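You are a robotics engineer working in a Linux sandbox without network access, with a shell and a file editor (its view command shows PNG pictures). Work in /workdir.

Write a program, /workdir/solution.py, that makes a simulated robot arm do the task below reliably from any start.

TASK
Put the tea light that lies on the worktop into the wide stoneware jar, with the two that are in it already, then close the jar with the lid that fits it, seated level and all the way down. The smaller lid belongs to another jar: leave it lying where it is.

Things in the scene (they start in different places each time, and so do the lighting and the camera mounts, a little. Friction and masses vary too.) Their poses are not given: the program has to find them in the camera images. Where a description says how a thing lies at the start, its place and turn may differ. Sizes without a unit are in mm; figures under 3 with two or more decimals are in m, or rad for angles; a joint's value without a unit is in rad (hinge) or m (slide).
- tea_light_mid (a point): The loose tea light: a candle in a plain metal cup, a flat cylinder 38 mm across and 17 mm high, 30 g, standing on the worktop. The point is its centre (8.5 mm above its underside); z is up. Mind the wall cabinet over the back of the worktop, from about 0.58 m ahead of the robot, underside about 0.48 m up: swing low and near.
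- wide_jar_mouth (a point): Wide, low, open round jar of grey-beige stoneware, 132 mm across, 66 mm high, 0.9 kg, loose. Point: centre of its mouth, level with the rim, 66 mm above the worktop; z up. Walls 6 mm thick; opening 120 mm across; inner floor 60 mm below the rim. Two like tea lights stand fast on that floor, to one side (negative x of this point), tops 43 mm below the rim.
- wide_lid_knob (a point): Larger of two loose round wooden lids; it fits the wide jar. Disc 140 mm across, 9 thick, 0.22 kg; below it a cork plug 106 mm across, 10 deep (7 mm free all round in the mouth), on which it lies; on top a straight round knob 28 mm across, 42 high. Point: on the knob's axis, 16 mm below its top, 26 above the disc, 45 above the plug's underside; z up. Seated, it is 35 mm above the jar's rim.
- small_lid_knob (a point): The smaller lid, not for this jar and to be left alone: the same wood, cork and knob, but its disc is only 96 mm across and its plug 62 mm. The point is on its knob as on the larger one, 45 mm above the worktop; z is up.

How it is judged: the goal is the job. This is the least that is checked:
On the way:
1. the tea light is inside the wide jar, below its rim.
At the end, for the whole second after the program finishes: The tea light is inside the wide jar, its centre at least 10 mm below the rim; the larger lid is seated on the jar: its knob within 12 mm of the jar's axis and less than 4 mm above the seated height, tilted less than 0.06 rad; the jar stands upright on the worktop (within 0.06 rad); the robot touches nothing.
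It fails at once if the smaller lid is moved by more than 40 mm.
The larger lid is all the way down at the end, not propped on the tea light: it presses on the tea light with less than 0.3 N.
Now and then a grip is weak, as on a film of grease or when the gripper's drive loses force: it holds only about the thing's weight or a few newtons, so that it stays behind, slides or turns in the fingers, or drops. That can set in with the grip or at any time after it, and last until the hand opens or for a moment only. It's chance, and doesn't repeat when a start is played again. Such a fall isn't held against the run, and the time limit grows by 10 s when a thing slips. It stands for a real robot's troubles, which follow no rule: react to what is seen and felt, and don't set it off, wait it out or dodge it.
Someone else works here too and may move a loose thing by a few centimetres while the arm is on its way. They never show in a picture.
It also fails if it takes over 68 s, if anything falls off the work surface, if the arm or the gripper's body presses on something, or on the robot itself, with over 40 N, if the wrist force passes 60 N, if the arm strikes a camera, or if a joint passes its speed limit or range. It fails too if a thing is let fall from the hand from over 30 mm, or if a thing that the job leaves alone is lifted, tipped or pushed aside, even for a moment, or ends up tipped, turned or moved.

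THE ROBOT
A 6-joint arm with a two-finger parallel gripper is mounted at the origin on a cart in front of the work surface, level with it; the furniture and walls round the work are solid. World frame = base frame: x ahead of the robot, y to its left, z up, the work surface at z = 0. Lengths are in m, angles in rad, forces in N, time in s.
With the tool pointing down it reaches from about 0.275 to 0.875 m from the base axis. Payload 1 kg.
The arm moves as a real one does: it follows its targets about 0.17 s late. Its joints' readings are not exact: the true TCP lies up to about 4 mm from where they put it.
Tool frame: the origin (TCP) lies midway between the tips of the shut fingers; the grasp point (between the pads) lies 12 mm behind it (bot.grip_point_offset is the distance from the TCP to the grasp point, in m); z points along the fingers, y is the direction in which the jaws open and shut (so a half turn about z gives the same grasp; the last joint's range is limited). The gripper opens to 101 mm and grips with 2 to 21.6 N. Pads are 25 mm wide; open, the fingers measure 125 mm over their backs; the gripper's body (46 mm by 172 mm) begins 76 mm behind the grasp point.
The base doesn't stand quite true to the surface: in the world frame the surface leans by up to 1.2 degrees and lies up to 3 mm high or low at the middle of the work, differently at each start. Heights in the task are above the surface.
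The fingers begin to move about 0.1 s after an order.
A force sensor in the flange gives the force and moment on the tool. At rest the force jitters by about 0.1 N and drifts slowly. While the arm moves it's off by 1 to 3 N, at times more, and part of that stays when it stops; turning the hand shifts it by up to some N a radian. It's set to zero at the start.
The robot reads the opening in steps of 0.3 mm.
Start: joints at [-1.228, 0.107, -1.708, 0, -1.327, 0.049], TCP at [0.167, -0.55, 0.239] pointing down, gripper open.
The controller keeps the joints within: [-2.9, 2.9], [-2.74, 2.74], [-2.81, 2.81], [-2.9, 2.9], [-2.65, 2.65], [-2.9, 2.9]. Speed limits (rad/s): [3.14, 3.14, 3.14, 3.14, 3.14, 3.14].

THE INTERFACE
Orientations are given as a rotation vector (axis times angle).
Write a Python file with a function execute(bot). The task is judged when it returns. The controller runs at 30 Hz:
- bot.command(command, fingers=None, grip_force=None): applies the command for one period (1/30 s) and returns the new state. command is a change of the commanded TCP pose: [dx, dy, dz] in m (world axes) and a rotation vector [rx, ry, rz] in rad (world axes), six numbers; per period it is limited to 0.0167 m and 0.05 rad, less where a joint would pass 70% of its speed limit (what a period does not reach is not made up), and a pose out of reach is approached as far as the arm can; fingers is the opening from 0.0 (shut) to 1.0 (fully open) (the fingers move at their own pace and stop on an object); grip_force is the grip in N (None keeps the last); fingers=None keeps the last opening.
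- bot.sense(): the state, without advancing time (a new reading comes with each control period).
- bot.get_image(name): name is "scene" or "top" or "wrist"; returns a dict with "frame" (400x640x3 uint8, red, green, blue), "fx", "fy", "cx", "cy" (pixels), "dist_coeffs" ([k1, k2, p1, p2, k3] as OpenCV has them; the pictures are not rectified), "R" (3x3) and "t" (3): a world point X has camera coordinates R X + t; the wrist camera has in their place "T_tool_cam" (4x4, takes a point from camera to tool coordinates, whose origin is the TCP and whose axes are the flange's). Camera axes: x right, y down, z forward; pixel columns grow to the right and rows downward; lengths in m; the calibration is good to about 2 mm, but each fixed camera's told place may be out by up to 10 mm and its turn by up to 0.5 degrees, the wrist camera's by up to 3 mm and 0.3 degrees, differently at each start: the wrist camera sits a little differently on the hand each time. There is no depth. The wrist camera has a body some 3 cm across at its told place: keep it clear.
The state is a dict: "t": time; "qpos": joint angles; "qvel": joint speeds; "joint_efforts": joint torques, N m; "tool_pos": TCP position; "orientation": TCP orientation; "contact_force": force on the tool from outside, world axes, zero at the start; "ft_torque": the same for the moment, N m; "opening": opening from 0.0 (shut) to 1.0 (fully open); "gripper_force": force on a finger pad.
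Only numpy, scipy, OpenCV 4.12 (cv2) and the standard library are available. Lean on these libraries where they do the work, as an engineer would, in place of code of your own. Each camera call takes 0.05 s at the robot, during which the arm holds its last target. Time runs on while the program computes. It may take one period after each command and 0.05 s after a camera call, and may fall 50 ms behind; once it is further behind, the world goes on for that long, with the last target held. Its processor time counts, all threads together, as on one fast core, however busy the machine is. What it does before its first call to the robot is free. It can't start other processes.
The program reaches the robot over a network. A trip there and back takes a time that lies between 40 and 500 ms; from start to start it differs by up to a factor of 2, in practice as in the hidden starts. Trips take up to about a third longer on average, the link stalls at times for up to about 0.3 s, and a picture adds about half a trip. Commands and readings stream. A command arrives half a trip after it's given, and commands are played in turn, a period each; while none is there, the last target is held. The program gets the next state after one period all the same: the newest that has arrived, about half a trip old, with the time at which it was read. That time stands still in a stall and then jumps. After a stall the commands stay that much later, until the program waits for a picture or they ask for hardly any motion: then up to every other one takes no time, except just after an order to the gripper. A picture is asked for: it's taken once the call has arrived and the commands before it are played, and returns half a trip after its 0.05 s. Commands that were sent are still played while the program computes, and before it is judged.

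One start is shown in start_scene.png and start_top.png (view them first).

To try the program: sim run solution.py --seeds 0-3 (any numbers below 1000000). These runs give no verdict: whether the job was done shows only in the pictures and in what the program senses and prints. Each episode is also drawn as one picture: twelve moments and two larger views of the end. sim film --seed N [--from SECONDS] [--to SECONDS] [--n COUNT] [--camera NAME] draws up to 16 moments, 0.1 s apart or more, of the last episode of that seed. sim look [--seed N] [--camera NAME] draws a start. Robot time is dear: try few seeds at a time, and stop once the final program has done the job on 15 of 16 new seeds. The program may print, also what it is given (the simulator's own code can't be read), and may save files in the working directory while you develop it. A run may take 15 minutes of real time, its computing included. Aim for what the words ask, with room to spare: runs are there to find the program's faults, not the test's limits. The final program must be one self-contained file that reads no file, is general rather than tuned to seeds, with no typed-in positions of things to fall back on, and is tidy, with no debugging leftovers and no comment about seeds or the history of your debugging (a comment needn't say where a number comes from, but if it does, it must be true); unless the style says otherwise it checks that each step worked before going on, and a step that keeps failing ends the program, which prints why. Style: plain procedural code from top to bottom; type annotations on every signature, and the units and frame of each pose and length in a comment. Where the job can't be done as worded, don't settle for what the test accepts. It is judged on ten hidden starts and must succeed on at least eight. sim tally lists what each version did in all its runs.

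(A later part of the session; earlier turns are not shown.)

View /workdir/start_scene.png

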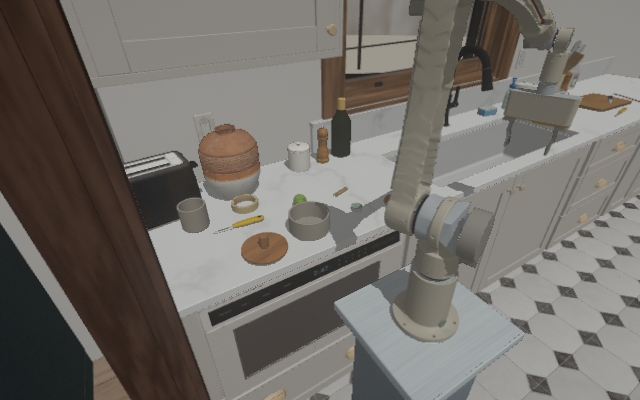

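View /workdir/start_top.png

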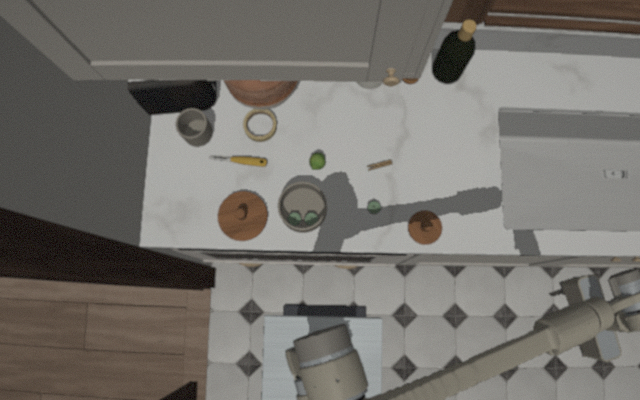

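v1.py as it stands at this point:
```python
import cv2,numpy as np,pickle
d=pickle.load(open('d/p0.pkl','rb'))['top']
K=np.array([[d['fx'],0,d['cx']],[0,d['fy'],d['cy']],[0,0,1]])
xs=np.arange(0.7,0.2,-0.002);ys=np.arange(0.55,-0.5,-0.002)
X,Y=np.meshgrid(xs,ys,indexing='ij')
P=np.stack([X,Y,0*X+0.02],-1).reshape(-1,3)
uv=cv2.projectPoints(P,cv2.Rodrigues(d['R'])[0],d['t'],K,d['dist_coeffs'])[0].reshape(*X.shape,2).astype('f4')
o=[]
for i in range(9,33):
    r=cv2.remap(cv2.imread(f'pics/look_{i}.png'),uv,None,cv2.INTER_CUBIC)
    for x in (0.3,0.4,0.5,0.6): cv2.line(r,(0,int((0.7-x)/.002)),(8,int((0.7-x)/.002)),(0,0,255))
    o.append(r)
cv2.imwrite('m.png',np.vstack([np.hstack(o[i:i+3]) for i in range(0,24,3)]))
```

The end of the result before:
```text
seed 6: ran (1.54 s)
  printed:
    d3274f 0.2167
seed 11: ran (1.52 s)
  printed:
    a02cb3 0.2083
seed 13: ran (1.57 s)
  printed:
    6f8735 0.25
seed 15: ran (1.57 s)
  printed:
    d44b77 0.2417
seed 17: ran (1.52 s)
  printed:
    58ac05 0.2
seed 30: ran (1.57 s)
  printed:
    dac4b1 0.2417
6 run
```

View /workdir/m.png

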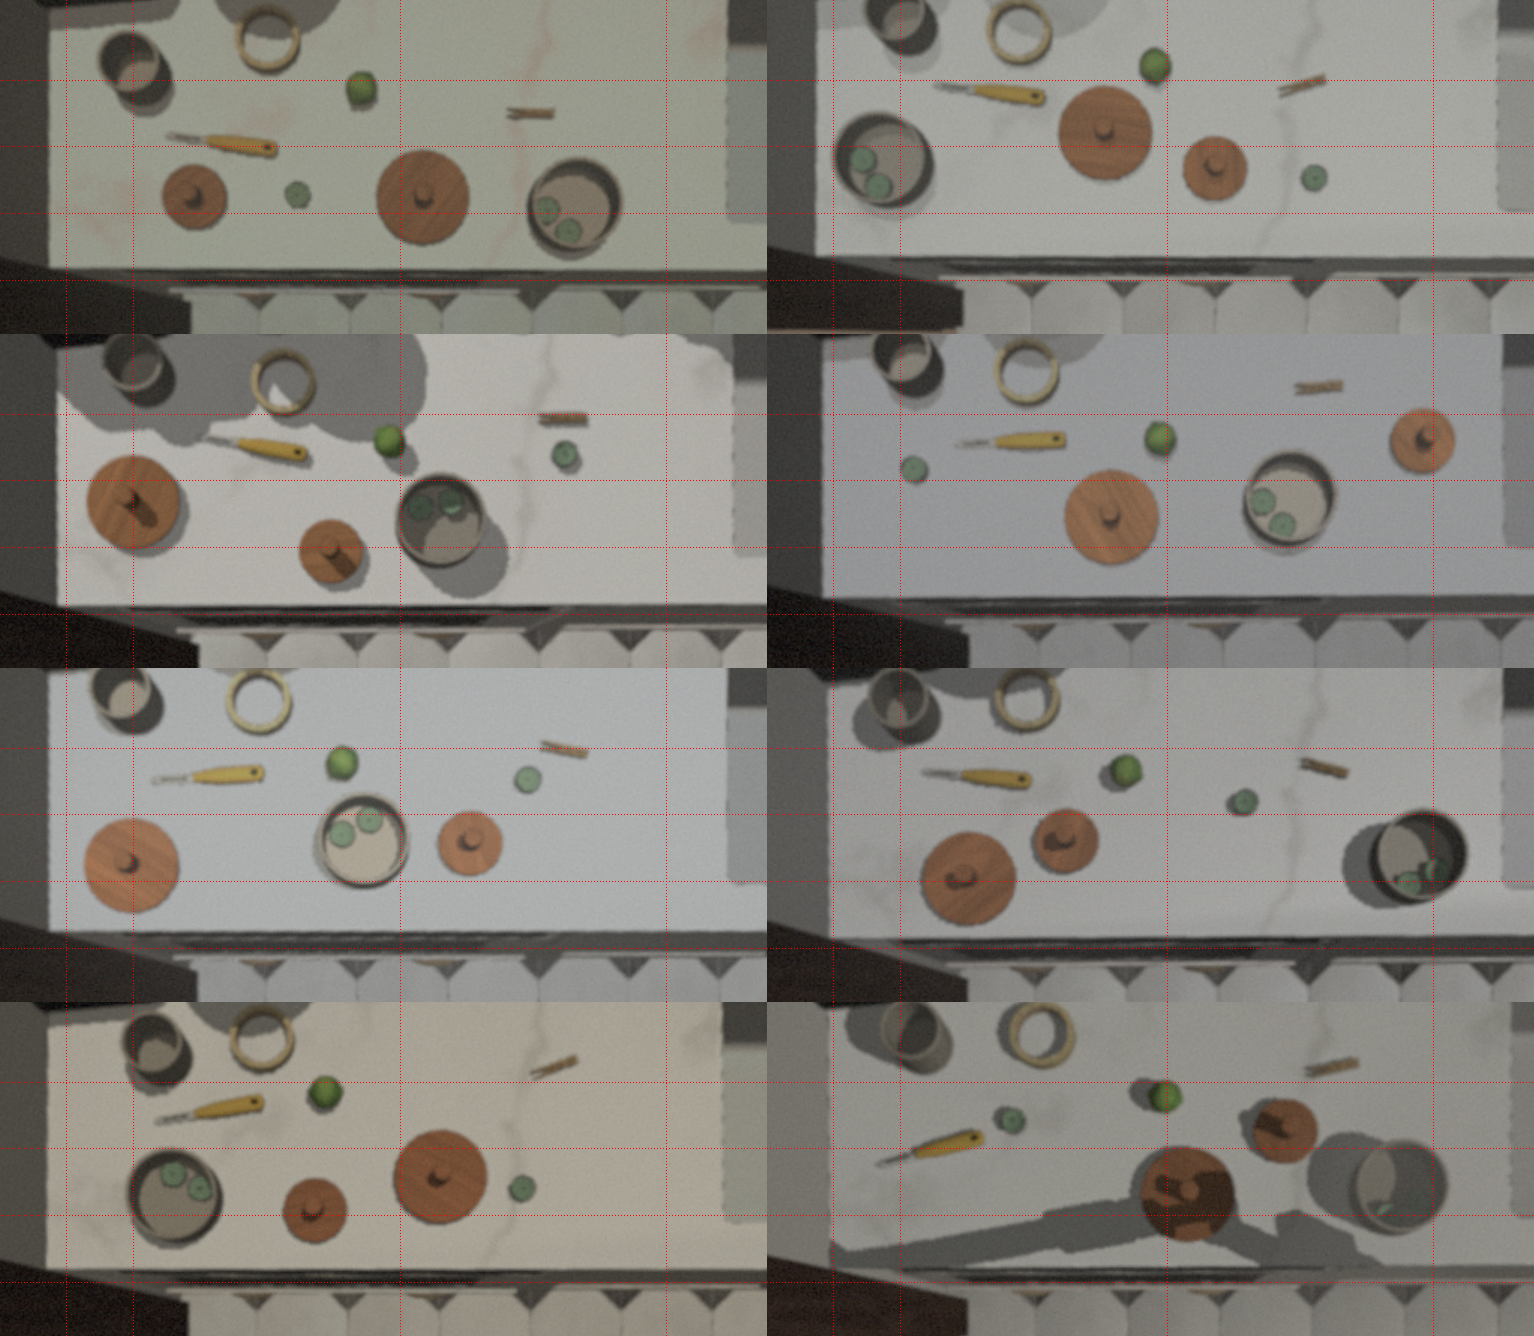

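```bash
cd /workdir; cat > solution.py <<'E'
"""Put the loose tea light into the wide jar, then close the jar with the larger lid.

The top camera finds the things roughly; the wrist camera measures each one again just
before the hand goes down to it, and every descent ends by touch.

Lengths are in m, angles in rad, forces in N, times in s. "world" is the robot's base
frame, "tool" the frame at the TCP. Yaw is the heading of the tool's x axis (the wrist
camera's side) in the world, with the tool pointing down; the jaws move at right angles to it.
"""
from dataclasses import dataclass
from itertools import combinations
from typing import Any, Callable, Optional

import cv2
import numpy as np
from scipy.ndimage import map_coordinates
from scipy.optimize import least_squares, minimize
from scipy.spatial.transform import Rotation

# Sizes of the things, m; heights are above the worktop.
TEA_RADIUS = 0.019
WAX_RADIUS = 0.018          # the green wax that shows inside the cup
WAX_HEIGHT = 0.014
JAR_RADIUS = 0.066
MOUTH_RADIUS = 0.060
RIM_HEIGHT = 0.066
JAR_DEPTH = 0.060
LID_RADIUS = 0.070
DISC_THICKNESS = 0.009
DISC_HEIGHT = 0.019         # top of the disc while the lid lies on its plug
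KNOB_RADIUS = 0.014

# The room, world frame, m.
WORK_MIDDLE = np.array([0.47, 0.0, 0.0])    # middle of the part of the worktop that is searched
WORK_HALF = (0.16, 0.50)                    # its half sizes in x and y
HAND_LIMIT = np.array([0.65, 0.505])        # the hand stays below this x and y (shelf goods, wall)
SWING_VIA = np.array([0.42, -0.38, 0.12])   # bends the path between parking and worktop

# The hand, m.
FULL_OPENING = 0.101
# Outermost points of the gripper's body and the wrist camera, tool frame.
HAND_OUTLINE = np.array([[0.023, 0.086, 0], [0.023, -0.086, 0], [-0.023, 0.086, 0],
                         [-0.023, -0.086, 0], [0.098, -0.009, 0], [0.098, -0.041, 0]])
TEA_GAP = 0.054             # jaw opening on the way down to the tea light
KNOB_GAP = 0.056            # the same for the knob
TIP_CLEARANCE = 0.002       # fingertips above the worktop while gripping the tea light
KNOB_GRIP = 0.010           # fingertips above the disc while gripping the knob
TEA_OFFSET = 0.015          # the tea light goes this far from the jar's axis, on the free side
TRAVEL_Z = 0.115            # TCP height for travel, world: over the things, under the cabinet
LID_TRAVEL = 0.050          # a carried lid's top passes this far above the jar's rim

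# Motion.
PERIOD = 1 / 30             # s
FREE_SPEED = 0.40           # m/s
CARRY_SPEED = 0.25          # m/s
DOWN_SPEED = 0.10           # m/s
TOUCH_SPEED = 0.016         # m/s
ACCELERATION = 0.8          # m/s^2
TURN_SPEED = 1.1            # rad/s
TOUCH_FORCE = 2.5           # N
BUMP_FORCE = 9.0            # N
TEA_FORCE = 15.0            # N, grip
LID_FORCE = 21.0            # N, grip
TRIES = 4
UP = np.array([0.0, 0.0, 1.0])


class StepFailed(Exception):
    """A step did not have the effect it should have had."""


@dataclass
class Arm:
    bot: Any
    state: dict             # newest reading
    pos: np.ndarray         # commanded TCP position, world, m
    rot: Rotation           # commanded TCP orientation, tool to world
    park_pos: np.ndarray    # TCP position out of the top camera's way, world, m
    park_rot: Rotation      # TCP orientation there, tool to world
    held: float = 0.0       # width of the thing in the hand, m; 0 when it is empty


@dataclass
class View:
    log_rgb: np.ndarray     # logarithm of the undistorted picture
    matrix: np.ndarray      # 3x4 projection from world (m) to pixels
    eye: np.ndarray         # camera position, world, m
    cell: float             # side of a cell in flat maps made from this picture, m


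@dataclass
class Lid:
    centre: np.ndarray      # centre of the disc's top face, m (world unless said otherwise)
    normal: np.ndarray      # unit vector along the knob, same frame


@dataclass
class Scene:
    """Where the things were last seen: world, m."""
    tea: Optional[np.ndarray]   # centre of the loose tea light's wax; None once it is in the jar
    jar: np.ndarray             # centre of the jar's mouth
    free_side: np.ndarray       # level unit vector in the jar, away from the two fixed tea lights
    lid: Lid


# ---------------------------------------------------------------- motion

def pointing_down(yaw: float) -> Rotation:
    """Tool orientation (tool to world) with the fingers straight down."""
    return Rotation.from_euler("xz", [np.pi, yaw])


def overreach(pos: np.ndarray, yaw: float) -> float:
    """How far (m) the hand sticks out past HAND_LIMIT with the TCP at pos (world, m)."""
    outline = pos + pointing_down(yaw).apply(HAND_OUTLINE)
    return float(np.clip(outline[:, :2] - HAND_LIMIT, 0, None).max())


def roomy_yaw(pos: np.ndarray, wanted: float) -> float:
    """The yaw nearest to the wanted one that leaves the hand room at pos (world, m)."""
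    yaws = np.append(wanted, np.linspace(-1.7, 1.7, 35))
    return float(min(yaws, key=lambda yaw: 500 * overreach(pos, yaw) + abs(yaw - wanted)))


def jaw_gap(arm: Arm) -> float:
    """Present opening of the jaws, m."""
    return arm.state["opening"] * FULL_OPENING


def command(arm: Arm, pos: np.ndarray, rot: Rotation) -> None:
    """Command a TCP pose (world, m) for one period."""
    arm.state = arm.bot.command(np.r_[pos - arm.pos, (rot * arm.rot.inv()).as_rotvec()])
    arm.pos, arm.rot = pos, rot


def check_hold(arm: Arm) -> None:
    """Fail if the jaws have closed past the thing they held."""
    if arm.held and jaw_gap(arm) < arm.held - 0.008:
        arm.held = 0.0
        raise StepFailed("it slipped out of the fingers")


def settle(arm: Arm) -> None:
    """Wait until the arm is at rest, and take that pose as the commanded one."""
    still = 0
    for count in range(60):
        before = arm.state["t"]
        command(arm, arm.pos, arm.rot)
        if arm.state["t"] > before:
            arrived = np.linalg.norm(arm.state["tool_pos"] - arm.pos) < 0.002 or count > 25
            still = still + 1 if arrived and np.abs(arm.state["qvel"]).max() < 0.015 else 0
        if still >= 2:
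            break
    if np.linalg.norm(arm.state["tool_pos"] - arm.pos) > 0.002:
        arm.pos = np.array(arm.state["tool_pos"])
    arm.rot = Rotation.from_rotvec(arm.state["orientation"])
    check_hold(arm)


def back_off(arm: Arm, pos: np.ndarray) -> None:
    """Bring the commanded TCP position to pos (world, m) as fast as the controller allows."""
    periods = int(np.linalg.norm(pos - arm.pos) / 0.008) + 1
    for point in np.linspace(arm.pos, pos, periods + 1)[1:]:
        command(arm, point, arm.rot)


def move(arm: Arm, pos: np.ndarray, rot: Optional[Rotation] = None, speed: float = FREE_SPEED,
         via: Optional[np.ndarray] = None, guarded: bool = False) -> None:
    """Move the TCP to pos (world, m): straight, or bent towards via (world, m).

    A guarded move fails when something pushes up against the hand.
    """
    start_rot = arm.rot
    turn = np.zeros(3) if rot is None else (rot * start_rot.inv()).as_rotvec()
    if rot is not None and abs(turn[2]) > 1.0:      # turn by way of yaw 0, for the last joint's range
        yaw_change = rot.as_euler("xyz")[2] - start_rot.as_euler("xyz")[2]
        if yaw_change * turn[2] < 0:
            turn *= 1 - 2 * np.pi / np.linalg.norm(turn)
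    via = (arm.pos + pos) / 2 if via is None else via
    u = np.linspace(0, 1, 40)[:, None]
    path = (1 - u) ** 2 * arm.pos + 2 * u * (1 - u) * via + u ** 2 * pos
    along = np.r_[0, np.cumsum(np.linalg.norm(np.diff(path, axis=0), axis=1) + 1e-9)]
    length = max(along[-1], np.linalg.norm(turn) * speed / TURN_SPEED, 1e-4)
    ramp = min(speed / ACCELERATION, np.sqrt(length / ACCELERATION))
    periods = int((length / (ACCELERATION * ramp) + ramp) / PERIOD) + 2
    times = (np.arange(periods) + 0.5) * PERIOD
    pace = np.minimum(np.minimum(times, times[::-1]), ramp)
    rest_force = arm.state["contact_force"][2]
    for share in np.cumsum(pace) / pace.sum():
        point = np.array([np.interp(share * along[-1], along, axis) for axis in path.T])
        command(arm, point, Rotation.from_rotvec(turn * share) * start_rot)
        check_hold(arm)
        if guarded and arm.state["contact_force"][2] - rest_force > BUMP_FORCE:
            back_off(arm, arm.state["tool_pos"] + 0.005 * UP)
            raise StepFailed("the hand met something on its way down")


def at_height(pos: np.ndarray, z: float) -> np.ndarray:
    """The point at height z over pos (world, m)."""
    return np.array([pos[0], pos[1], z])


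def touch_down(arm: Arm, pos: np.ndarray, early: float, late: float) -> float:
    """Go down to pos (world, m), feeling for contact from `early` above to `late` below it (m).

    Returns the TCP height at contact (world, m) and leaves the hand there, not pressing.
    """
    move(arm, pos + early * UP, speed=DOWN_SPEED, guarded=True)
    forces = [arm.state["contact_force"][2]] * 16
    lowest = pos[2] - late
    for _ in range(int((early + late) / (TOUCH_SPEED * PERIOD)) + 12):
        command(arm, at_height(pos, max(lowest, arm.pos[2] - TOUCH_SPEED * PERIOD)), arm.rot)
        check_hold(arm)
        forces.append(arm.state["contact_force"][2])
        if min(forces[-2:]) - np.median(forces[-18:-5]) > TOUCH_FORCE:
            height = float(arm.state["tool_pos"][2])
            back_off(arm, at_height(pos, height + 0.0005))
            return height
    raise StepFailed("nothing was felt where the hand should have touched down")


def set_jaws(arm: Arm, gap: float) -> None:
    """Start the empty jaws moving to an opening (m)."""
    arm.state = arm.bot.command(np.zeros(6), fingers=gap / FULL_OPENING)


def grip(arm: Arm, width: float, force: float) -> None:
    """Close the jaws with a force (N) and check that they stop on a thing of this width (m)."""
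    arm.state = arm.bot.command(np.zeros(6), fingers=0.0, grip_force=force)
    start, gaps = jaw_gap(arm), []
    for _ in range(60):
        before = arm.state["t"]
        command(arm, arm.pos, arm.rot)
        if arm.state["t"] > before:
            gaps.append(jaw_gap(arm))
        if len(gaps) > 5 and gaps[-1] < start - 0.003 and np.ptp(gaps[-5:]) < 0.0005:
            break
    if abs(jaw_gap(arm) - width) > 0.005:
        raise StepFailed(f"the jaws stopped at {jaw_gap(arm) * 1000:.0f} mm")
    arm.held = jaw_gap(arm)


def release(arm: Arm, gap: float) -> None:
    """Open the jaws to gap (m) and wait for them."""
    arm.held = 0.0
    set_jaws(arm, gap)
    for _ in range(60):
        command(arm, arm.pos, arm.rot)
        if jaw_gap(arm) > gap - 0.003:
            return
    raise StepFailed("the jaws did not open")


def rise(arm: Arm, z: float = TRAVEL_Z) -> None:
    """Lift the TCP straight up to at least height z (world, m)."""
    if arm.pos[2] < z - 0.002:
        move(arm, at_height(arm.pos, z), speed=CARRY_SPEED)


def travel(arm: Arm, pos: np.ndarray, rot: Rotation) -> None:
    """Bring the TCP to pos (world, m, at about travel height), passing over the things."""
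    rise(arm, min(pos[2], TRAVEL_Z))
    parked = np.linalg.norm(arm.pos - arm.park_pos) < 0.05
    move(arm, pos, rot, CARRY_SPEED if arm.held else FREE_SPEED, SWING_VIA if parked else None)


# ---------------------------------------------------------------- pictures

def look(arm: Arm, camera: str) -> View:
    """Take a picture with the arm at rest."""
    if camera == "wrist":
        settle(arm)
    image = arm.bot.get_image(camera)
    arm.state = arm.bot.sense()
    check_hold(arm)
    if camera == "wrist":
        tool = Rotation.from_rotvec(arm.state["orientation"]).as_matrix()
        to_camera = (tool @ image["T_tool_cam"][:3, :3]).T
        eye = arm.state["tool_pos"] + tool @ image["T_tool_cam"][:3, 3]
    else:
        to_camera = image["R"]
        eye = -to_camera.T @ image["t"]
    lens = np.array([[image["fx"], 0, image["cx"]], [0, image["fy"], image["cy"]], [0, 0, 1]])
    frame = cv2.undistort(image["frame"], lens, np.asarray(image["dist_coeffs"]))
    return View(cv2.GaussianBlur(np.log(frame.astype(np.float32) + 4), (0, 0), 0.7),
                lens @ np.c_[to_camera, -to_camera @ eye], eye, 0.001 if camera == "wrist" else 0.002)


def sample(view: View, points: np.ndarray) -> tuple[np.ndarray, np.ndarray]:
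    """Log colours at a 2-D array of points (world, m), and which points are in the picture."""
    rays = points @ view.matrix[:, :3].T + view.matrix[:, 3]
    pixels = (rays[..., :2] / rays[..., 2:]).astype(np.float32)
    inside = np.all((pixels > 5) & (pixels < np.array(view.log_rgb.shape[1::-1]) - 6), axis=-1)
    return cv2.remap(view.log_rgb, pixels, None, cv2.INTER_LINEAR, borderMode=cv2.BORDER_REPLICATE), inside


def flat_map(view: View, centre: np.ndarray,
             half: tuple[float, float]) -> tuple[np.ndarray, np.ndarray, np.ndarray]:
    """The level plane round centre (world, m; half sizes in x and y, m) as seen in the picture.

    Returns each cell's position (world, m), its log colour and whether it is in the picture.
    """
    x, y = (np.arange(-round(h / view.cell), round(h / view.cell) + 1) * view.cell for h in half)
    points = centre + np.stack(np.meshgrid(x, y, [0.0], indexing="ij"), axis=-1)[:, :, 0]
    return (points, *sample(view, points))


def tints(colours: np.ndarray, inside: np.ndarray) -> tuple[np.ndarray, np.ndarray]:
    """Red-over-green and green-over-blue relative to the background; shadows barely change them."""
    red, yellow = colours[..., 0] - colours[..., 1], colours[..., 1] - colours[..., 2]
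    if not inside.any():
        raise StepFailed("the place to be searched is not in the picture")
    return (red - np.median(red[inside])) * inside, (yellow - np.median(yellow[inside])) * inside


def band_mean(values: np.ndarray, inner: float, outer: float) -> np.ndarray:
    """Mean of a map over the ring between two radii (cells) round each cell."""
    steps = np.arange(-int(outer), int(outer) + 1)
    radius = np.hypot(*np.meshgrid(steps, steps))
    kernel = ((radius >= inner) & (radius <= outer)).astype(np.float32)
    return cv2.filter2D(values, -1, kernel / kernel.sum())


def along_ray(view: View, point: np.ndarray, z: float) -> np.ndarray:
    """The point at height z on the line of sight through point (world, m)."""
    return view.eye + (point - view.eye) * (z - view.eye[2]) / (point[2] - view.eye[2])


def find_candles(view: View, centre: np.ndarray, half: tuple[float, float]) -> list[np.ndarray]:
    """Spots of pale green wax in the level plane round centre, clearest first (world, m)."""
    points, colours, inside = flat_map(view, centre, (half[0] + 0.025, half[1] + 0.025))
    red, yellow = tints(colours, inside)
    green = -np.clip(red, -0.25, 0.04)
    core = band_mean(green, 0, 0.013 / view.cell)
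    score = core - band_mean(green, 0.020 / view.cell, 0.025 / view.cell)
    span = int(0.030 / view.cell) | 1
    peaks = (score == cv2.dilate(score, np.ones((span, span)))) & (score > 0.035) & (core > 0.01)
    peaks &= band_mean(yellow, 0, 0.013 / view.cell) < 0.42     # fruit is a far yellower green
    peaks &= np.all(np.abs(points - centre)[..., :2] <= half, axis=-1)
    return list(points[peaks][np.argsort(-score[peaks])])


def measure_candle(view: View, spot: np.ndarray) -> np.ndarray:
    """Centre of the wax seen at spot, its height taken from its apparent size (world, m)."""
    points, colours, inside = flat_map(view, spot, (0.028, 0.028))
    red, _ = tints(colours, inside)
    radius = np.linalg.norm(points - spot, axis=-1)
    level = (np.median(red[radius < 0.012]) + min(np.median(red[radius > 0.022]), 0.05)) / 2
    outlines, _ = cv2.findContours((red < level).astype(np.uint8), cv2.RETR_EXTERNAL, cv2.CHAIN_APPROX_NONE)
    outline = max(outlines, key=len, default=[])
    if len(outline) < 20:
        return spot
    (column, row), axes, _ = cv2.fitEllipse(outline)
    centre = points[0, 0] + view.cell * np.array([row, column, 0])
    scale = WAX_RADIUS / ((max(axes) + 1) * view.cell / 2)
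    if not 0.88 < scale < 1.12:
        return spot
    return view.eye + (centre - view.eye) * scale


def find_jar(view: View, guess: np.ndarray, reach: float, z_range: float,
             lid: Optional[Lid] = None) -> tuple[np.ndarray, float]:
    """Centre of the jar's mouth (world, m), and the share of its rim that shows both edges.

    It is sought within reach (m) of guess (world, m) and z_range (m) of its height;
    what a lid in the hand hides is left out.
    """
    half = reach + JAR_RADIUS + 0.008
    points, colours, inside = flat_map(view, guess, (half, half))
    if lid is not None:
        hidden = along_ray(view, lid.centre, guess[2])
        hidden_radius = LID_RADIUS * (view.eye[2] - guess[2]) / (view.eye[2] - lid.centre[2])
        inside &= np.linalg.norm(points - hidden, axis=-1) > hidden_radius + 0.005
    gx, gy = np.gradient(cv2.GaussianBlur(colours.mean(axis=2), (0, 0), 0.7))
    size = np.hypot(gx, gy) + 1e-6
    weight = inside * size / (size + 0.03)
    # Edge directions as doubled angles, so that light-to-dark and dark-to-light count alike.
    field = [(weight * part / size ** 2).astype(np.float32) for part in (gx * gx - gy * gy, 2 * gx * gy)]
    steps = np.arange(-int(0.074 / view.cell), int(0.074 / view.cell) + 1)
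    kx, ky = np.meshgrid(steps, steps, indexing="ij")
    edge_radii = np.array([MOUTH_RADIUS, JAR_RADIUS]) / view.cell
    distance = view.eye[2] - guess[2]
    near = np.linalg.norm(points - guess, axis=-1) <= reach
    best = (-np.inf, 0, 0, 1.0)
    for scale in 1 + np.linspace(-z_range, z_range, 2 * int(z_range / distance / 0.015) + 3) / distance:
        rings = sum(np.exp(-0.5 * (np.hypot(kx, ky) - scale * r) ** 2) for r in edge_radii)
        kernels = rings * np.exp(2j * np.arctan2(ky, kx)) / rings.sum()
        score = near * (cv2.filter2D(field[0], -1, kernels.real) + cv2.filter2D(field[1], -1, kernels.imag))
        best = max(best, (score.max(), *np.unravel_index(score.argmax(), score.shape), scale))
    angles = np.linspace(0, 2 * np.pi, 180, endpoint=False)

    def support(fit: np.ndarray) -> np.ndarray:
        """Edge strength round both edges for a centre (cells) and a mouth radius (cells)."""
        radii = (edge_radii * fit[2] / edge_radii[0])[:, None]
        cells = [fit[0] + radii * np.cos(angles), fit[1] + radii * np.sin(angles)]
        return (map_coordinates(field[0], cells, order=1) * np.cos(2 * angles)
                + map_coordinates(field[1], cells, order=1) * np.sin(2 * angles))

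    start = np.array([best[1], best[2], best[3] * edge_radii[0]])
    fit = minimize(lambda p: -support(p).mean(), start, method="Nelder-Mead",
                   options={"initial_simplex": start + np.r_[np.zeros((1, 3)), np.eye(3) * 0.6],
                            "xatol": 0.03, "fatol": 1e-3}).x
    centre = points[0, 0] + view.cell * np.array([fit[0], fit[1], 0])
    z = view.eye[2] - distance * edge_radii[0] / fit[2]
    z = float(np.clip(z, guess[2] - z_range, guess[2] + z_range))
    return along_ray(view, centre, z), float(np.mean(support(fit).min(axis=0) > 0.2))


def spot_lid(view: View, centre: np.ndarray, half: tuple[float, float]) -> Optional[np.ndarray]:
    """Rough centre of the larger lid in the level plane round centre (world, m), if it is there."""
    points, colours, inside = flat_map(view, centre, (half[0] + 0.08, half[1] + 0.08))
    red = colours[..., 0] - colours[..., 1]
    wood = ((red > np.percentile(red[inside], 25) + 0.17) & inside).astype(np.float32)
    edge = band_mean(wood, 0.052 / view.cell, 0.067 / view.cell)    # lies outside the smaller lid
    score = edge + band_mean(wood, 0, 0.052 / view.cell) - band_mean(wood, 0.073 / view.cell, 0.08 / view.cell)
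    score *= (edge > 0.5) & np.all(np.abs(points - centre)[..., :2] <= half, axis=-1)
    return points[np.unravel_index(score.argmax(), score.shape)] if score.max() > 1.0 else None


def fit_lid(view: View, guess: Lid) -> Lid:
    """The larger lid's pose (world, m), fitted to its outline from a guess."""
    angles = np.linspace(0, 2 * np.pi, 120, endpoint=False)
    spokes = np.c_[np.cos(angles), np.sin(angles), np.zeros_like(angles)]

    def pose(fit: np.ndarray) -> tuple[np.ndarray, Rotation]:
        """Centre (world, m) and tilt for five parameters."""
        return fit[:3], Rotation.from_rotvec([fit[3], fit[4], 0])

    def misfit(fit: np.ndarray, rays: np.ndarray) -> np.ndarray:
        """How far (m) each line of sight passes outside the disc."""
        centre, tilt = pose(fit)
        eye, local = tilt.inv().apply(view.eye - centre), tilt.inv().apply(rays)
        return np.min([np.linalg.norm(eye[:2] + local[:, :2] * (z - eye[2]) / local[:, 2:], axis=1)
                       for z in (0.0, -DISC_THICKNESS)], axis=0) - LID_RADIUS

    fit = np.r_[guess.centre, -guess.normal[1], guess.normal[0]]
    for band, tolerance in ((0.020, 0.002), (0.010, 0.001), (0.006, 0.0004)):     # m
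        centre, tilt = pose(fit)
        radii = LID_RADIUS + np.arange(-band, band, 0.0004)
        points = centre + tilt.apply(spokes)[:, None] * radii[:, None]
        colours, inside = sample(view, points)
        # Red over green of the light itself, not of its logarithm, so that dark rims stay wood.
        red = colours[..., 0] - colours[..., 1]
        fall = -np.gradient(cv2.GaussianBlur(red, (0, 0), sigmaX=1.5, sigmaY=0.01), axis=1) * inside
        rows, edge = np.arange(len(angles)), fall.argmax(axis=1)
        good = (fall[rows, edge] > 0.02) & inside[rows, np.minimum(edge + 4, len(radii) - 1)]
        if good.sum() < 30:
            raise StepFailed("the lid's outline is not where it should be")
        rays = points[rows, edge][good] - view.eye
        fit = least_squares(misfit, fit, args=(rays,), loss="cauchy", f_scale=tolerance,
                            x_scale=[0.001] * 3 + [0.02] * 2, max_nfev=20).x
    if np.sum(np.abs(misfit(fit, rays)) < 0.001) < 0.4 * len(angles):
        raise StepFailed("what was seen does not have the larger lid's outline")
    centre, tilt = pose(fit)
    return Lid(centre, tilt.apply(UP))


def side_without_candles(view: View, jar: np.ndarray) -> tuple[Optional[np.ndarray], int]:
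    """The level unit vector (world) away from the pair in the jar, and how many candles it holds."""
    floor = jar + (WAX_HEIGHT - JAR_DEPTH) * UP
    offsets = [spot - floor for spot in find_candles(view, floor, (0.05, 0.05))]
    offsets = [offset for offset in offsets if np.linalg.norm(offset) < 0.05]
    if len(offsets) != 2:
        return None, len(offsets)
    away = -np.mean(offsets, axis=0)
    return away / np.linalg.norm(away), 2


def survey(view: View) -> Scene:
    """Find the jar, the loose tea light and the larger lid in a picture from the top camera."""
    candles = find_candles(view, WORK_MIDDLE + 0.018 * UP, WORK_HALF)[:6]
    jars = [(*find_jar(view, along_ray(view, (a + b) / 2, RIM_HEIGHT), 0.042, 0.002), (a + b) / 2)
            for a, b in combinations(candles, 2) if 0.028 < np.linalg.norm(a - b) < 0.058]
    if not jars:
        raise StepFailed("no jar with two tea lights is in sight")
    jar, _, pair = max(jars, key=lambda found: found[1])
    lid = spot_lid(view, WORK_MIDDLE + DISC_HEIGHT * UP, WORK_HALF)
    if lid is None:
        raise StepFailed("the larger lid is not in sight")
    loose = [spot for spot in candles if np.linalg.norm((spot - jar)[:2]) > JAR_RADIUS + 0.008]
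    away = at_height(jar - pair, 0.0)
    return Scene(along_ray(view, loose[0], WAX_HEIGHT) if loose else None, jar,
                 away / np.linalg.norm(away), Lid(lid, UP))


def clear_yaw(view: View, tea: np.ndarray, jar: np.ndarray, wanted: float) -> float:
    """The yaw near the wanted one that keeps the fingers off whatever lies beside the tea light.

    tea is the centre of its wax and jar the centre of the jar's mouth (world, m).
    """
    points, colours, inside = flat_map(view, tea - 0.006 * UP, (0.06, 0.06))
    offsets = (points - tea)[..., :2]
    coloured = np.hypot(*tints(colours, inside)) > 0.12
    tall = np.linalg.norm((points - jar)[..., :2], axis=-1) < JAR_RADIUS + 0.008
    # Grey things such as a blade show as narrow marks; most shadows are broad.
    shade, disc = colours.mean(axis=2), cv2.getStructuringElement(cv2.MORPH_ELLIPSE, (15, 15))
    narrow = np.maximum(cv2.morphologyEx(shade, cv2.MORPH_BLACKHAT, disc),
                        cv2.morphologyEx(shade, cv2.MORPH_TOPHAT, disc)) > 0.15
    clutter = np.maximum(coloured | tall, 0.3 * (narrow & inside))
    clutter *= np.linalg.norm(offsets, axis=-1) > TEA_RADIUS + 0.004

    def cost(yaw: float) -> float:
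        """Clutter under or near the fingers, plus penalties for lack of room and for turning."""
        across = np.abs(offsets @ [np.cos(yaw), np.sin(yaw)])
        along = np.abs(offsets @ [-np.sin(yaw), np.cos(yaw)])
        gap = np.hypot(np.clip(across - 0.0125, 0, None), np.clip(along - TEA_GAP / 2 - 0.012, 0, None))
        return float(np.sum(clutter * np.exp(-gap / 0.004)) + 2e4 * overreach(tea, yaw) + 8 * abs(yaw - wanted))

    return float(min(np.linspace(-1.7, 1.7, 35), key=cost))


# ---------------------------------------------------------------- the job

def survey_from_park(arm: Arm) -> Scene:
    """Take the empty hand out of the top camera's way and find the things."""
    if np.linalg.norm(arm.pos - arm.park_pos) > 0.05:
        rise(arm)
        move(arm, arm.park_pos, arm.park_rot, via=SWING_VIA)
        settle(arm)
    return survey(look(arm, "top"))


def nearest_candle(view: View, scene: Scene, reach: float) -> Optional[np.ndarray]:
    """The tea light outside the jar within reach (m) of where it was last seen (world, m)."""
    spots = [spot for spot in find_candles(view, scene.tea, (reach, reach))
             if np.linalg.norm((spot - scene.jar)[:2]) > MOUTH_RADIUS]
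    if not spots:
        return None
    return measure_candle(view, min(spots, key=lambda spot: np.linalg.norm(spot - scene.tea)))


def placing_yaw(scene: Scene, present: float) -> float:
    """The yaw near the present one that puts the jaws square to the jar's free side."""
    heading = np.arctan2(scene.free_side[1], scene.free_side[0])
    yaws = [yaw for yaw in heading + np.pi * np.arange(-2, 3) if abs(yaw) < 2.0]
    yaws = [yaw + slack for yaw in yaws for slack in (0.0, -0.2, 0.2)]
    return float(min(yaws, key=lambda yaw: 500 * overreach(scene.jar, yaw) + 0.3 * abs(yaw - present)
                     + 3 * abs(np.sin(yaw - heading))))


def pick_tea_light(arm: Arm, scene: Scene) -> None:
    """Grip the loose tea light low down and lift it."""
    yaw = roomy_yaw(scene.tea, 0.0)
    rot = pointing_down(yaw)
    travel(arm, at_height(scene.tea - rot.apply([0.03, 0, 0]), TRAVEL_Z), rot)
    view = look(arm, "wrist")
    scene.tea = nearest_candle(view, scene, 0.08)
    if scene.tea is None:
        raise StepFailed("the tea light is not under the hand")
    yaw = clear_yaw(view, scene.tea, scene.jar, yaw)
    set_jaws(arm, TEA_GAP)
    travel(arm, at_height(scene.tea, TRAVEL_Z - 0.02), pointing_down(yaw))
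    tea = nearest_candle(look(arm, "wrist"), scene, 0.06)
    if tea is None or np.linalg.norm((tea - scene.tea)[:2]) > 0.010:
        scene.tea = tea
        raise StepFailed("the tea light has moved")
    scene.tea = tea
    worktop = touch_down(arm, tea - WAX_HEIGHT * UP, 0.014, 0.015)
    if worktop > tea[2] - 0.003:
        raise StepFailed("the fingers came down on something")
    move(arm, at_height(tea, worktop + TIP_CLEARANCE))
    grip(arm, 2 * TEA_RADIUS, TEA_FORCE)
    rise(arm)


def measure_jar(arm: Arm, scene: Scene) -> int:
    """Update the jar's place from the wrist camera; returns the number of candles in it."""
    view = look(arm, "wrist")
    jar, share = find_jar(view, scene.jar, 0.06, 0.014)
    if share < 0.2:
        raise StepFailed("the jar's rim is not under the hand")
    scene.jar = jar
    free_side, count = side_without_candles(view, jar)
    if free_side is not None and free_side @ scene.free_side > 0.5:
        scene.free_side = free_side
    return count


def over_jar(arm: Arm, scene: Scene) -> None:
    """Bring the hand over the jar's mouth, where the wrist camera sees the floor."""
    rot = pointing_down(placing_yaw(scene, arm.rot.as_euler("xyz")[2]))
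    travel(arm, at_height(scene.jar - rot.apply([0.03, 0, 0]), TRAVEL_Z), rot)


def place_tea_light(arm: Arm, scene: Scene) -> None:
    """Stand the held tea light on the free part of the jar's floor."""
    over_jar(arm, scene)
    measure_jar(arm, scene)
    for _ in range(TRIES):
        aim = scene.jar + TEA_OFFSET * scene.free_side
        travel(arm, aim + 0.035 * UP, pointing_down(placing_yaw(scene, arm.rot.as_euler("xyz")[2])))
        measure_jar(arm, scene)
        spot = scene.jar + TEA_OFFSET * scene.free_side
        if np.linalg.norm((spot - aim)[:2]) < 0.006:
            break
    else:
        raise StepFailed("the jar does not stay in one place")
    floor = spot + (TIP_CLEARANCE - JAR_DEPTH) * UP
    if touch_down(arm, floor, 0.020, 0.012) > floor[2] + 0.022:
        raise StepFailed("the tea light did not reach the jar's floor")
    release(arm, 2 * TEA_RADIUS + 0.009)
    scene.tea = None
    rise(arm)


def stow_tea_light(arm: Arm, scene: Scene) -> None:
    """Get the tea light into the jar, from wherever an earlier try has left it."""
    if not arm.held and scene.tea is None:
        scene.tea = survey_from_park(arm).tea
    if not arm.held and scene.tea is not None:
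        pick_tea_light(arm, scene)
    if arm.held:
        try:
            place_tea_light(arm, scene)
        finally:
            if not arm.held and scene.tea is not None:      # dropped on the way
                scene.tea = at_height(arm.state["tool_pos"], scene.tea[2])
    over_jar(arm, scene)
    if measure_jar(arm, scene) < 3:
        raise StepFailed("the jar does not show three tea lights")


def measure_lid(arm: Arm, scene: Scene) -> None:
    """Update the pose of the lid lying under the hand from the wrist camera."""
    view = look(arm, "wrist")
    spot = spot_lid(view, scene.lid.centre, (0.07, 0.07))
    if spot is None:
        raise StepFailed("the lid is not under the hand")
    scene.lid = fit_lid(view, Lid(spot, UP))


def turn_between(start: np.ndarray, end: np.ndarray) -> Rotation:
    """The shortest rotation that takes one unit vector to another."""
    return Rotation.align_vectors([end], [start])[0]


def pick_lid(arm: Arm, scene: Scene, yaw: float) -> None:
    """Grip the larger lid's knob, along its axis, and lift it."""
    set_jaws(arm, KNOB_GAP)
    for _ in range(TRIES):
        aim = scene.lid.centre
        rot = pointing_down(roomy_yaw(aim, yaw))
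        travel(arm, at_height(aim, max(TRAVEL_Z, aim[2] + 0.06)), rot)
        measure_lid(arm, scene)
        if np.linalg.norm((scene.lid.centre - aim)[:2]) < 0.025:
            break
    lid = scene.lid
    axis = lid.normal if lid.normal[2] < np.cos(0.06) else UP
    move(arm, lid.centre + 0.055 * axis, turn_between(UP, axis) * rot, CARRY_SPEED)
    move(arm, lid.centre + KNOB_GRIP * axis, speed=DOWN_SPEED, guarded=True)
    settle(arm)
    grip(arm, 2 * KNOB_RADIUS, LID_FORCE)
    move(arm, at_height(arm.pos, scene.jar[2] + LID_TRAVEL + KNOB_GRIP), speed=CARRY_SPEED)


def lid_in_hand(arm: Arm, view: View) -> tuple[Lid, Lid]:
    """The held lid's pose in the world and in the tool frame (m)."""
    pos, rot = arm.state["tool_pos"], Rotation.from_rotvec(arm.state["orientation"])
    below = pos + rot.apply([0, 0, KNOB_GRIP])
    spot = spot_lid(view, below, (0.02, 0.02))
    lid = fit_lid(view, Lid(below if spot is None else spot, rot.apply(-UP)))
    return lid, Lid(rot.inv().apply(lid.centre - pos), rot.inv().apply(lid.normal))


def place_lid(arm: Arm, scene: Scene, side: float, yaw: float) -> None:
    """Seat the held lid, coming to the jar along the worktop; side is the sign of that way in y."""
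    for _ in range(TRIES):
        aim = scene.jar
        beside = aim + [0, -0.105 * side, LID_TRAVEL + KNOB_GRIP]    # the camera sees past the lid
        view_yaw = roomy_yaw(beside, yaw)
        travel(arm, beside, pointing_down(view_yaw))
        view = look(arm, "wrist")
        lid, in_hand = lid_in_hand(arm, view)
        jar, share = find_jar(view, aim, 0.06, 0.003, lid)
        if share < 0.12:
            raise StepFailed("the jar's rim does not show beside the lid")
        scene.jar = jar
        if np.linalg.norm(jar - aim) < 0.02:
            break
    rot = pointing_down(roomy_yaw(jar, view_yaw))
    rot = turn_between(rot.apply(in_hand.normal), UP) * rot
    seated = jar + DISC_THICKNESS * UP - rot.apply(in_hand.centre)
    move(arm, seated + (LID_TRAVEL - DISC_THICKNESS - 0.008) * UP, rot, CARRY_SPEED)
    settle(arm)
    if touch_down(arm, seated, 0.016, 0.016) > seated[2] + 0.005:
        raise StepFailed("the lid stopped short of its seat")
    settle(arm)
    release(arm, KNOB_GAP)
    scene.lid = Lid(jar + DISC_THICKNESS * UP, UP)
    rise(arm, scene.lid.centre[2] + 0.06)


def lid_is_seated(scene: Scene) -> bool:
    """Whether the lid was last seen level, centred on the jar and all the way down."""
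    offset = scene.lid.centre - scene.jar - DISC_THICKNESS * UP     # world, m
    return bool(np.linalg.norm(offset[:2]) < 0.010 and abs(offset[2]) < 0.004
                and scene.lid.normal[2] > np.cos(0.05))


def close_jar(arm: Arm, scene: Scene) -> None:
    """Get the larger lid onto the jar, from wherever an earlier try has left it."""
    side = 1.0 if scene.jar[1] > scene.lid.centre[1] else -1.0
    yaw = 0.55 * side
    try:
        if not arm.held:
            pick_lid(arm, scene, yaw)
        place_lid(arm, scene, side, yaw)
    except StepFailed:
        raise
    measure_lid(arm, scene)
    if not lid_is_seated(scene):
        raise StepFailed("the lid does not sit level in the jar's mouth")


def keep_trying(name: str, step: Callable[[Arm, Scene], None], arm: Arm, scene: Scene) -> None:
    """Repeat a step until it has worked, clearing the hand away after each failure."""
    for _ in range(TRIES):
        try:
            step(arm, scene)
            print(f"{arm.state['t']:.1f} s: {name}: done")
            return
        except StepFailed as failure:
            print(f"{arm.state['t']:.1f} s: {name}: {failure}")
        if not arm.held:
            release(arm, TEA_GAP)
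        rise(arm)
    raise StepFailed(f"{name} failed {TRIES} times")


def execute(bot: Any) -> None:
    """Do the whole job; print the reason if it has to be given up."""
    state = bot.sense()
    pos, rot = np.array(state["tool_pos"]), Rotation.from_rotvec(state["orientation"])    # world, m
    arm = Arm(bot, state, pos, rot, pos, rot)
    try:
        scene = survey_from_park(arm)
        keep_trying("tea light into the jar", stow_tea_light, arm, scene)
        keep_trying("lid onto the jar", close_jar, arm, scene)
    except StepFailed as failure:
        print(f"Giving up: {failure}")
E
cat > wrap.py <<'E'

import pickle as _pk, copy as _cp, hashlib as _hl, time as _tm
_REC=[];_LOG=[];_NOW=[0.0]
def _fmt(r):
    if isinstance(r,np.ndarray): return np.round(r*1000,1).tolist().__repr__()
    if isinstance(r,(tuple,list)): return '('+', '.join(_fmt(x) for x in r)+')'
    if isinstance(r,Lid): return 'Lid'+_fmt((r.centre,r.normal))
    if isinstance(r,Scene): return _fmt((r.tea,r.jar,r.free_side,r.lid))
    if isinstance(r,float): return f'{r:.4f}'
    return str(r)
def _wrap(n):
    f=globals()[n]
    def g(*a,**k):
        b=[x if isinstance(x,View) else None if isinstance(x,Arm) else _cp.deepcopy(x) for x in a]
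        try: r=f(*a,**k)
        except StepFailed as e:
            _REC.append((n,[vars(x) if isinstance(x,(View,Lid,Scene)) else x for x in b],None)); raise
        if n not in('touch_down','lid_in_hand','grip'): _REC.append((n,[vars(x) if isinstance(x,(View,Lid,Scene)) else x for x in b],_fmt(r)))
        print(f'  [{_NOW[0]:.1f}] {n}',_fmt(r),('aim '+_fmt(a[1])) if n=='touch_down' else (_fmt(a[0].held),round(a[0].state['gripper_force'],1)) if n=='grip' else '')
        return r
    globals()[n]=g
for _n in ('survey','measure_candle','find_jar','fit_lid','clear_yaw','side_without_candles','touch_down','lid_in_hand','grip'): _wrap(_n)
class _B:
    def __init__(s,b): s.b=b; s.id=None
    def sense(s): return s.b.sense()
    def command(s,c,**k):
        r=s.b.command(c,**k);_NOW[0]=r['t'];_LOG.append((np.array(c),k,r));return r
    def get_image(s,n):
        r=s.b.get_image(n)
        if s.id is None: s.id=_hl.md5(r['R'].tobytes()).hexdigest()[:6]; print('id',s.id)
        return r
_ex=execute
def execute(bot):
    b=_B(bot)
    try: _ex(b)
    finally:
        seen={}
        for r in _REC:
            for x in r[1]:
                if isinstance(x,dict) and 'log_rgb' in x and x['log_rgb'].dtype!=np.float16: x['log_rgb']=x['log_rgb'].astype(np.float16)
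        _pk.dump((_REC,_LOG),open(f'd/run_{b.id}.pkl','wb'))
E
cat > t1.py <<'E'
import solution as S,numpy as np,pickle,glob,cv2,time,sys
class B:
    def __init__(s,im): s.im=im
    def get_image(s,n): return s.im
    def sense(s): return {}
vs=[pickle.load(open(f,'rb'))[0] for f in sorted(glob.glob('d/top_*'))]+[pickle.load(open('d/p0.pkl','rb'))['top'],pickle.load(open('d/p1.pkl','rb'))[1][0][1]]
base=vs[-2]
vs+=[dict(base,frame=cv2.imread(f'pics/look_{i}.png')[...,::-1].copy()) for i in list(range(1,7))+list(range(9,int(sys.argv[1])))]
o=[]
for k,im in enumerate(vs):
    v=S.look(S.Arm(B(im),{},0,0,0,0),'top');f=im['frame'][...,::-1].copy();t=time.time()
    def px(p): r=v.matrix@np.r_[p,1];return tuple(np.round(r[:2]/r[2]).astype(int))
    try:
        s=S.survey(v)
        c=S.find_candles(v,S.WORK_MIDDLE + 0.018 * S.UP, S.WORK_HALF)
        if len(c)!=3: print(k,len(c),np.round(c,3))
        cv2.circle(f,px(s.jar),3,(0,0,255),-1);cv2.line(f,px(s.jar),px(s.jar+s.free_side*.06),(0,0,255));cv2.circle(f,px(s.lid.centre),3,(255,0,0),-1)
        cv2.circle(f,px(s.tea),11,(0,255,255))
    except Exception as e: print(k,repr(e))
    o.append(f[120:260,130:510])
print(time.time()-t)
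o+=[0*o[0]]*4
cv2.imwrite('m.png',np.vstack([np.hstack(o[i:i+4]) for i in range(0,len(o)-4,4)]))
E
python3 t1.py 33
```

View /workdir/m.png

```text
0 4 [[ 0.37  -0.25   0.018]
 [ 0.402 -0.218  0.018]
 [ 0.576  0.058  0.018]
 [ 0.424  0.152  0.018]]
1 4 [[ 0.438  0.428  0.018]
 [ 0.478  0.452  0.018]
 [ 0.45  -0.218  0.018]
 [ 0.608  0.014  0.018]]
3 4 [[ 0.432 -0.17   0.018]
 [ 0.466 -0.14   0.018]
 [ 0.512  0.374  0.018]
 [ 0.552  0.008  0.018]]
4 4 [[ 0.468  0.086  0.018]
 [ 0.49   0.046  0.018]
 [ 0.548 -0.19   0.018]
 [ 0.566  0.088  0.018]]
13 4 [[ 0.446 -0.126  0.018]
 [ 0.41  -0.154  0.018]
 [ 0.512  0.372  0.018]
 [ 0.536  0.014  0.018]]
17 4 [[ 0.454  0.052  0.018]
 [ 0.482  0.016  0.018]
 [ 0.402 -0.22   0.018]
 [ 0.526  0.13   0.018]]
20 4 [[ 0.42   0.41   0.018]
 [ 0.46   0.432  0.018]
 [ 0.436 -0.228  0.018]
 [ 0.592  0.002  0.018]]
22 4 [[ 0.448  0.076  0.018]
 [ 0.466  0.034  0.018]
 [ 0.506 -0.204  0.018]
 [ 0.544  0.072  0.018]]
24 4 [[ 0.37  -0.258  0.018]
 [ 0.402 -0.226  0.018]
 [ 0.572  0.052  0.018]
 [ 0.422  0.146  0.018]]
26 4 [[0.46  0.294 0.018]
 [0.438 0.334 0.018]
 [0.4   0.114 0.018]
 [0.53  0.066 0.018]]
28 4 [[0.43  0.066 0.018]
 [0.47  0.044 0.018]
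 [0.428 0.278 0.018]
 [0.55  0.094 0.018]]
32 4 [[0.39  0.04  0.018]
 [0.494 0.23  0.018]
 [0.424 0.068 0.018]
 [0.544 0.086 0.018]]
0.34845829010009766
```

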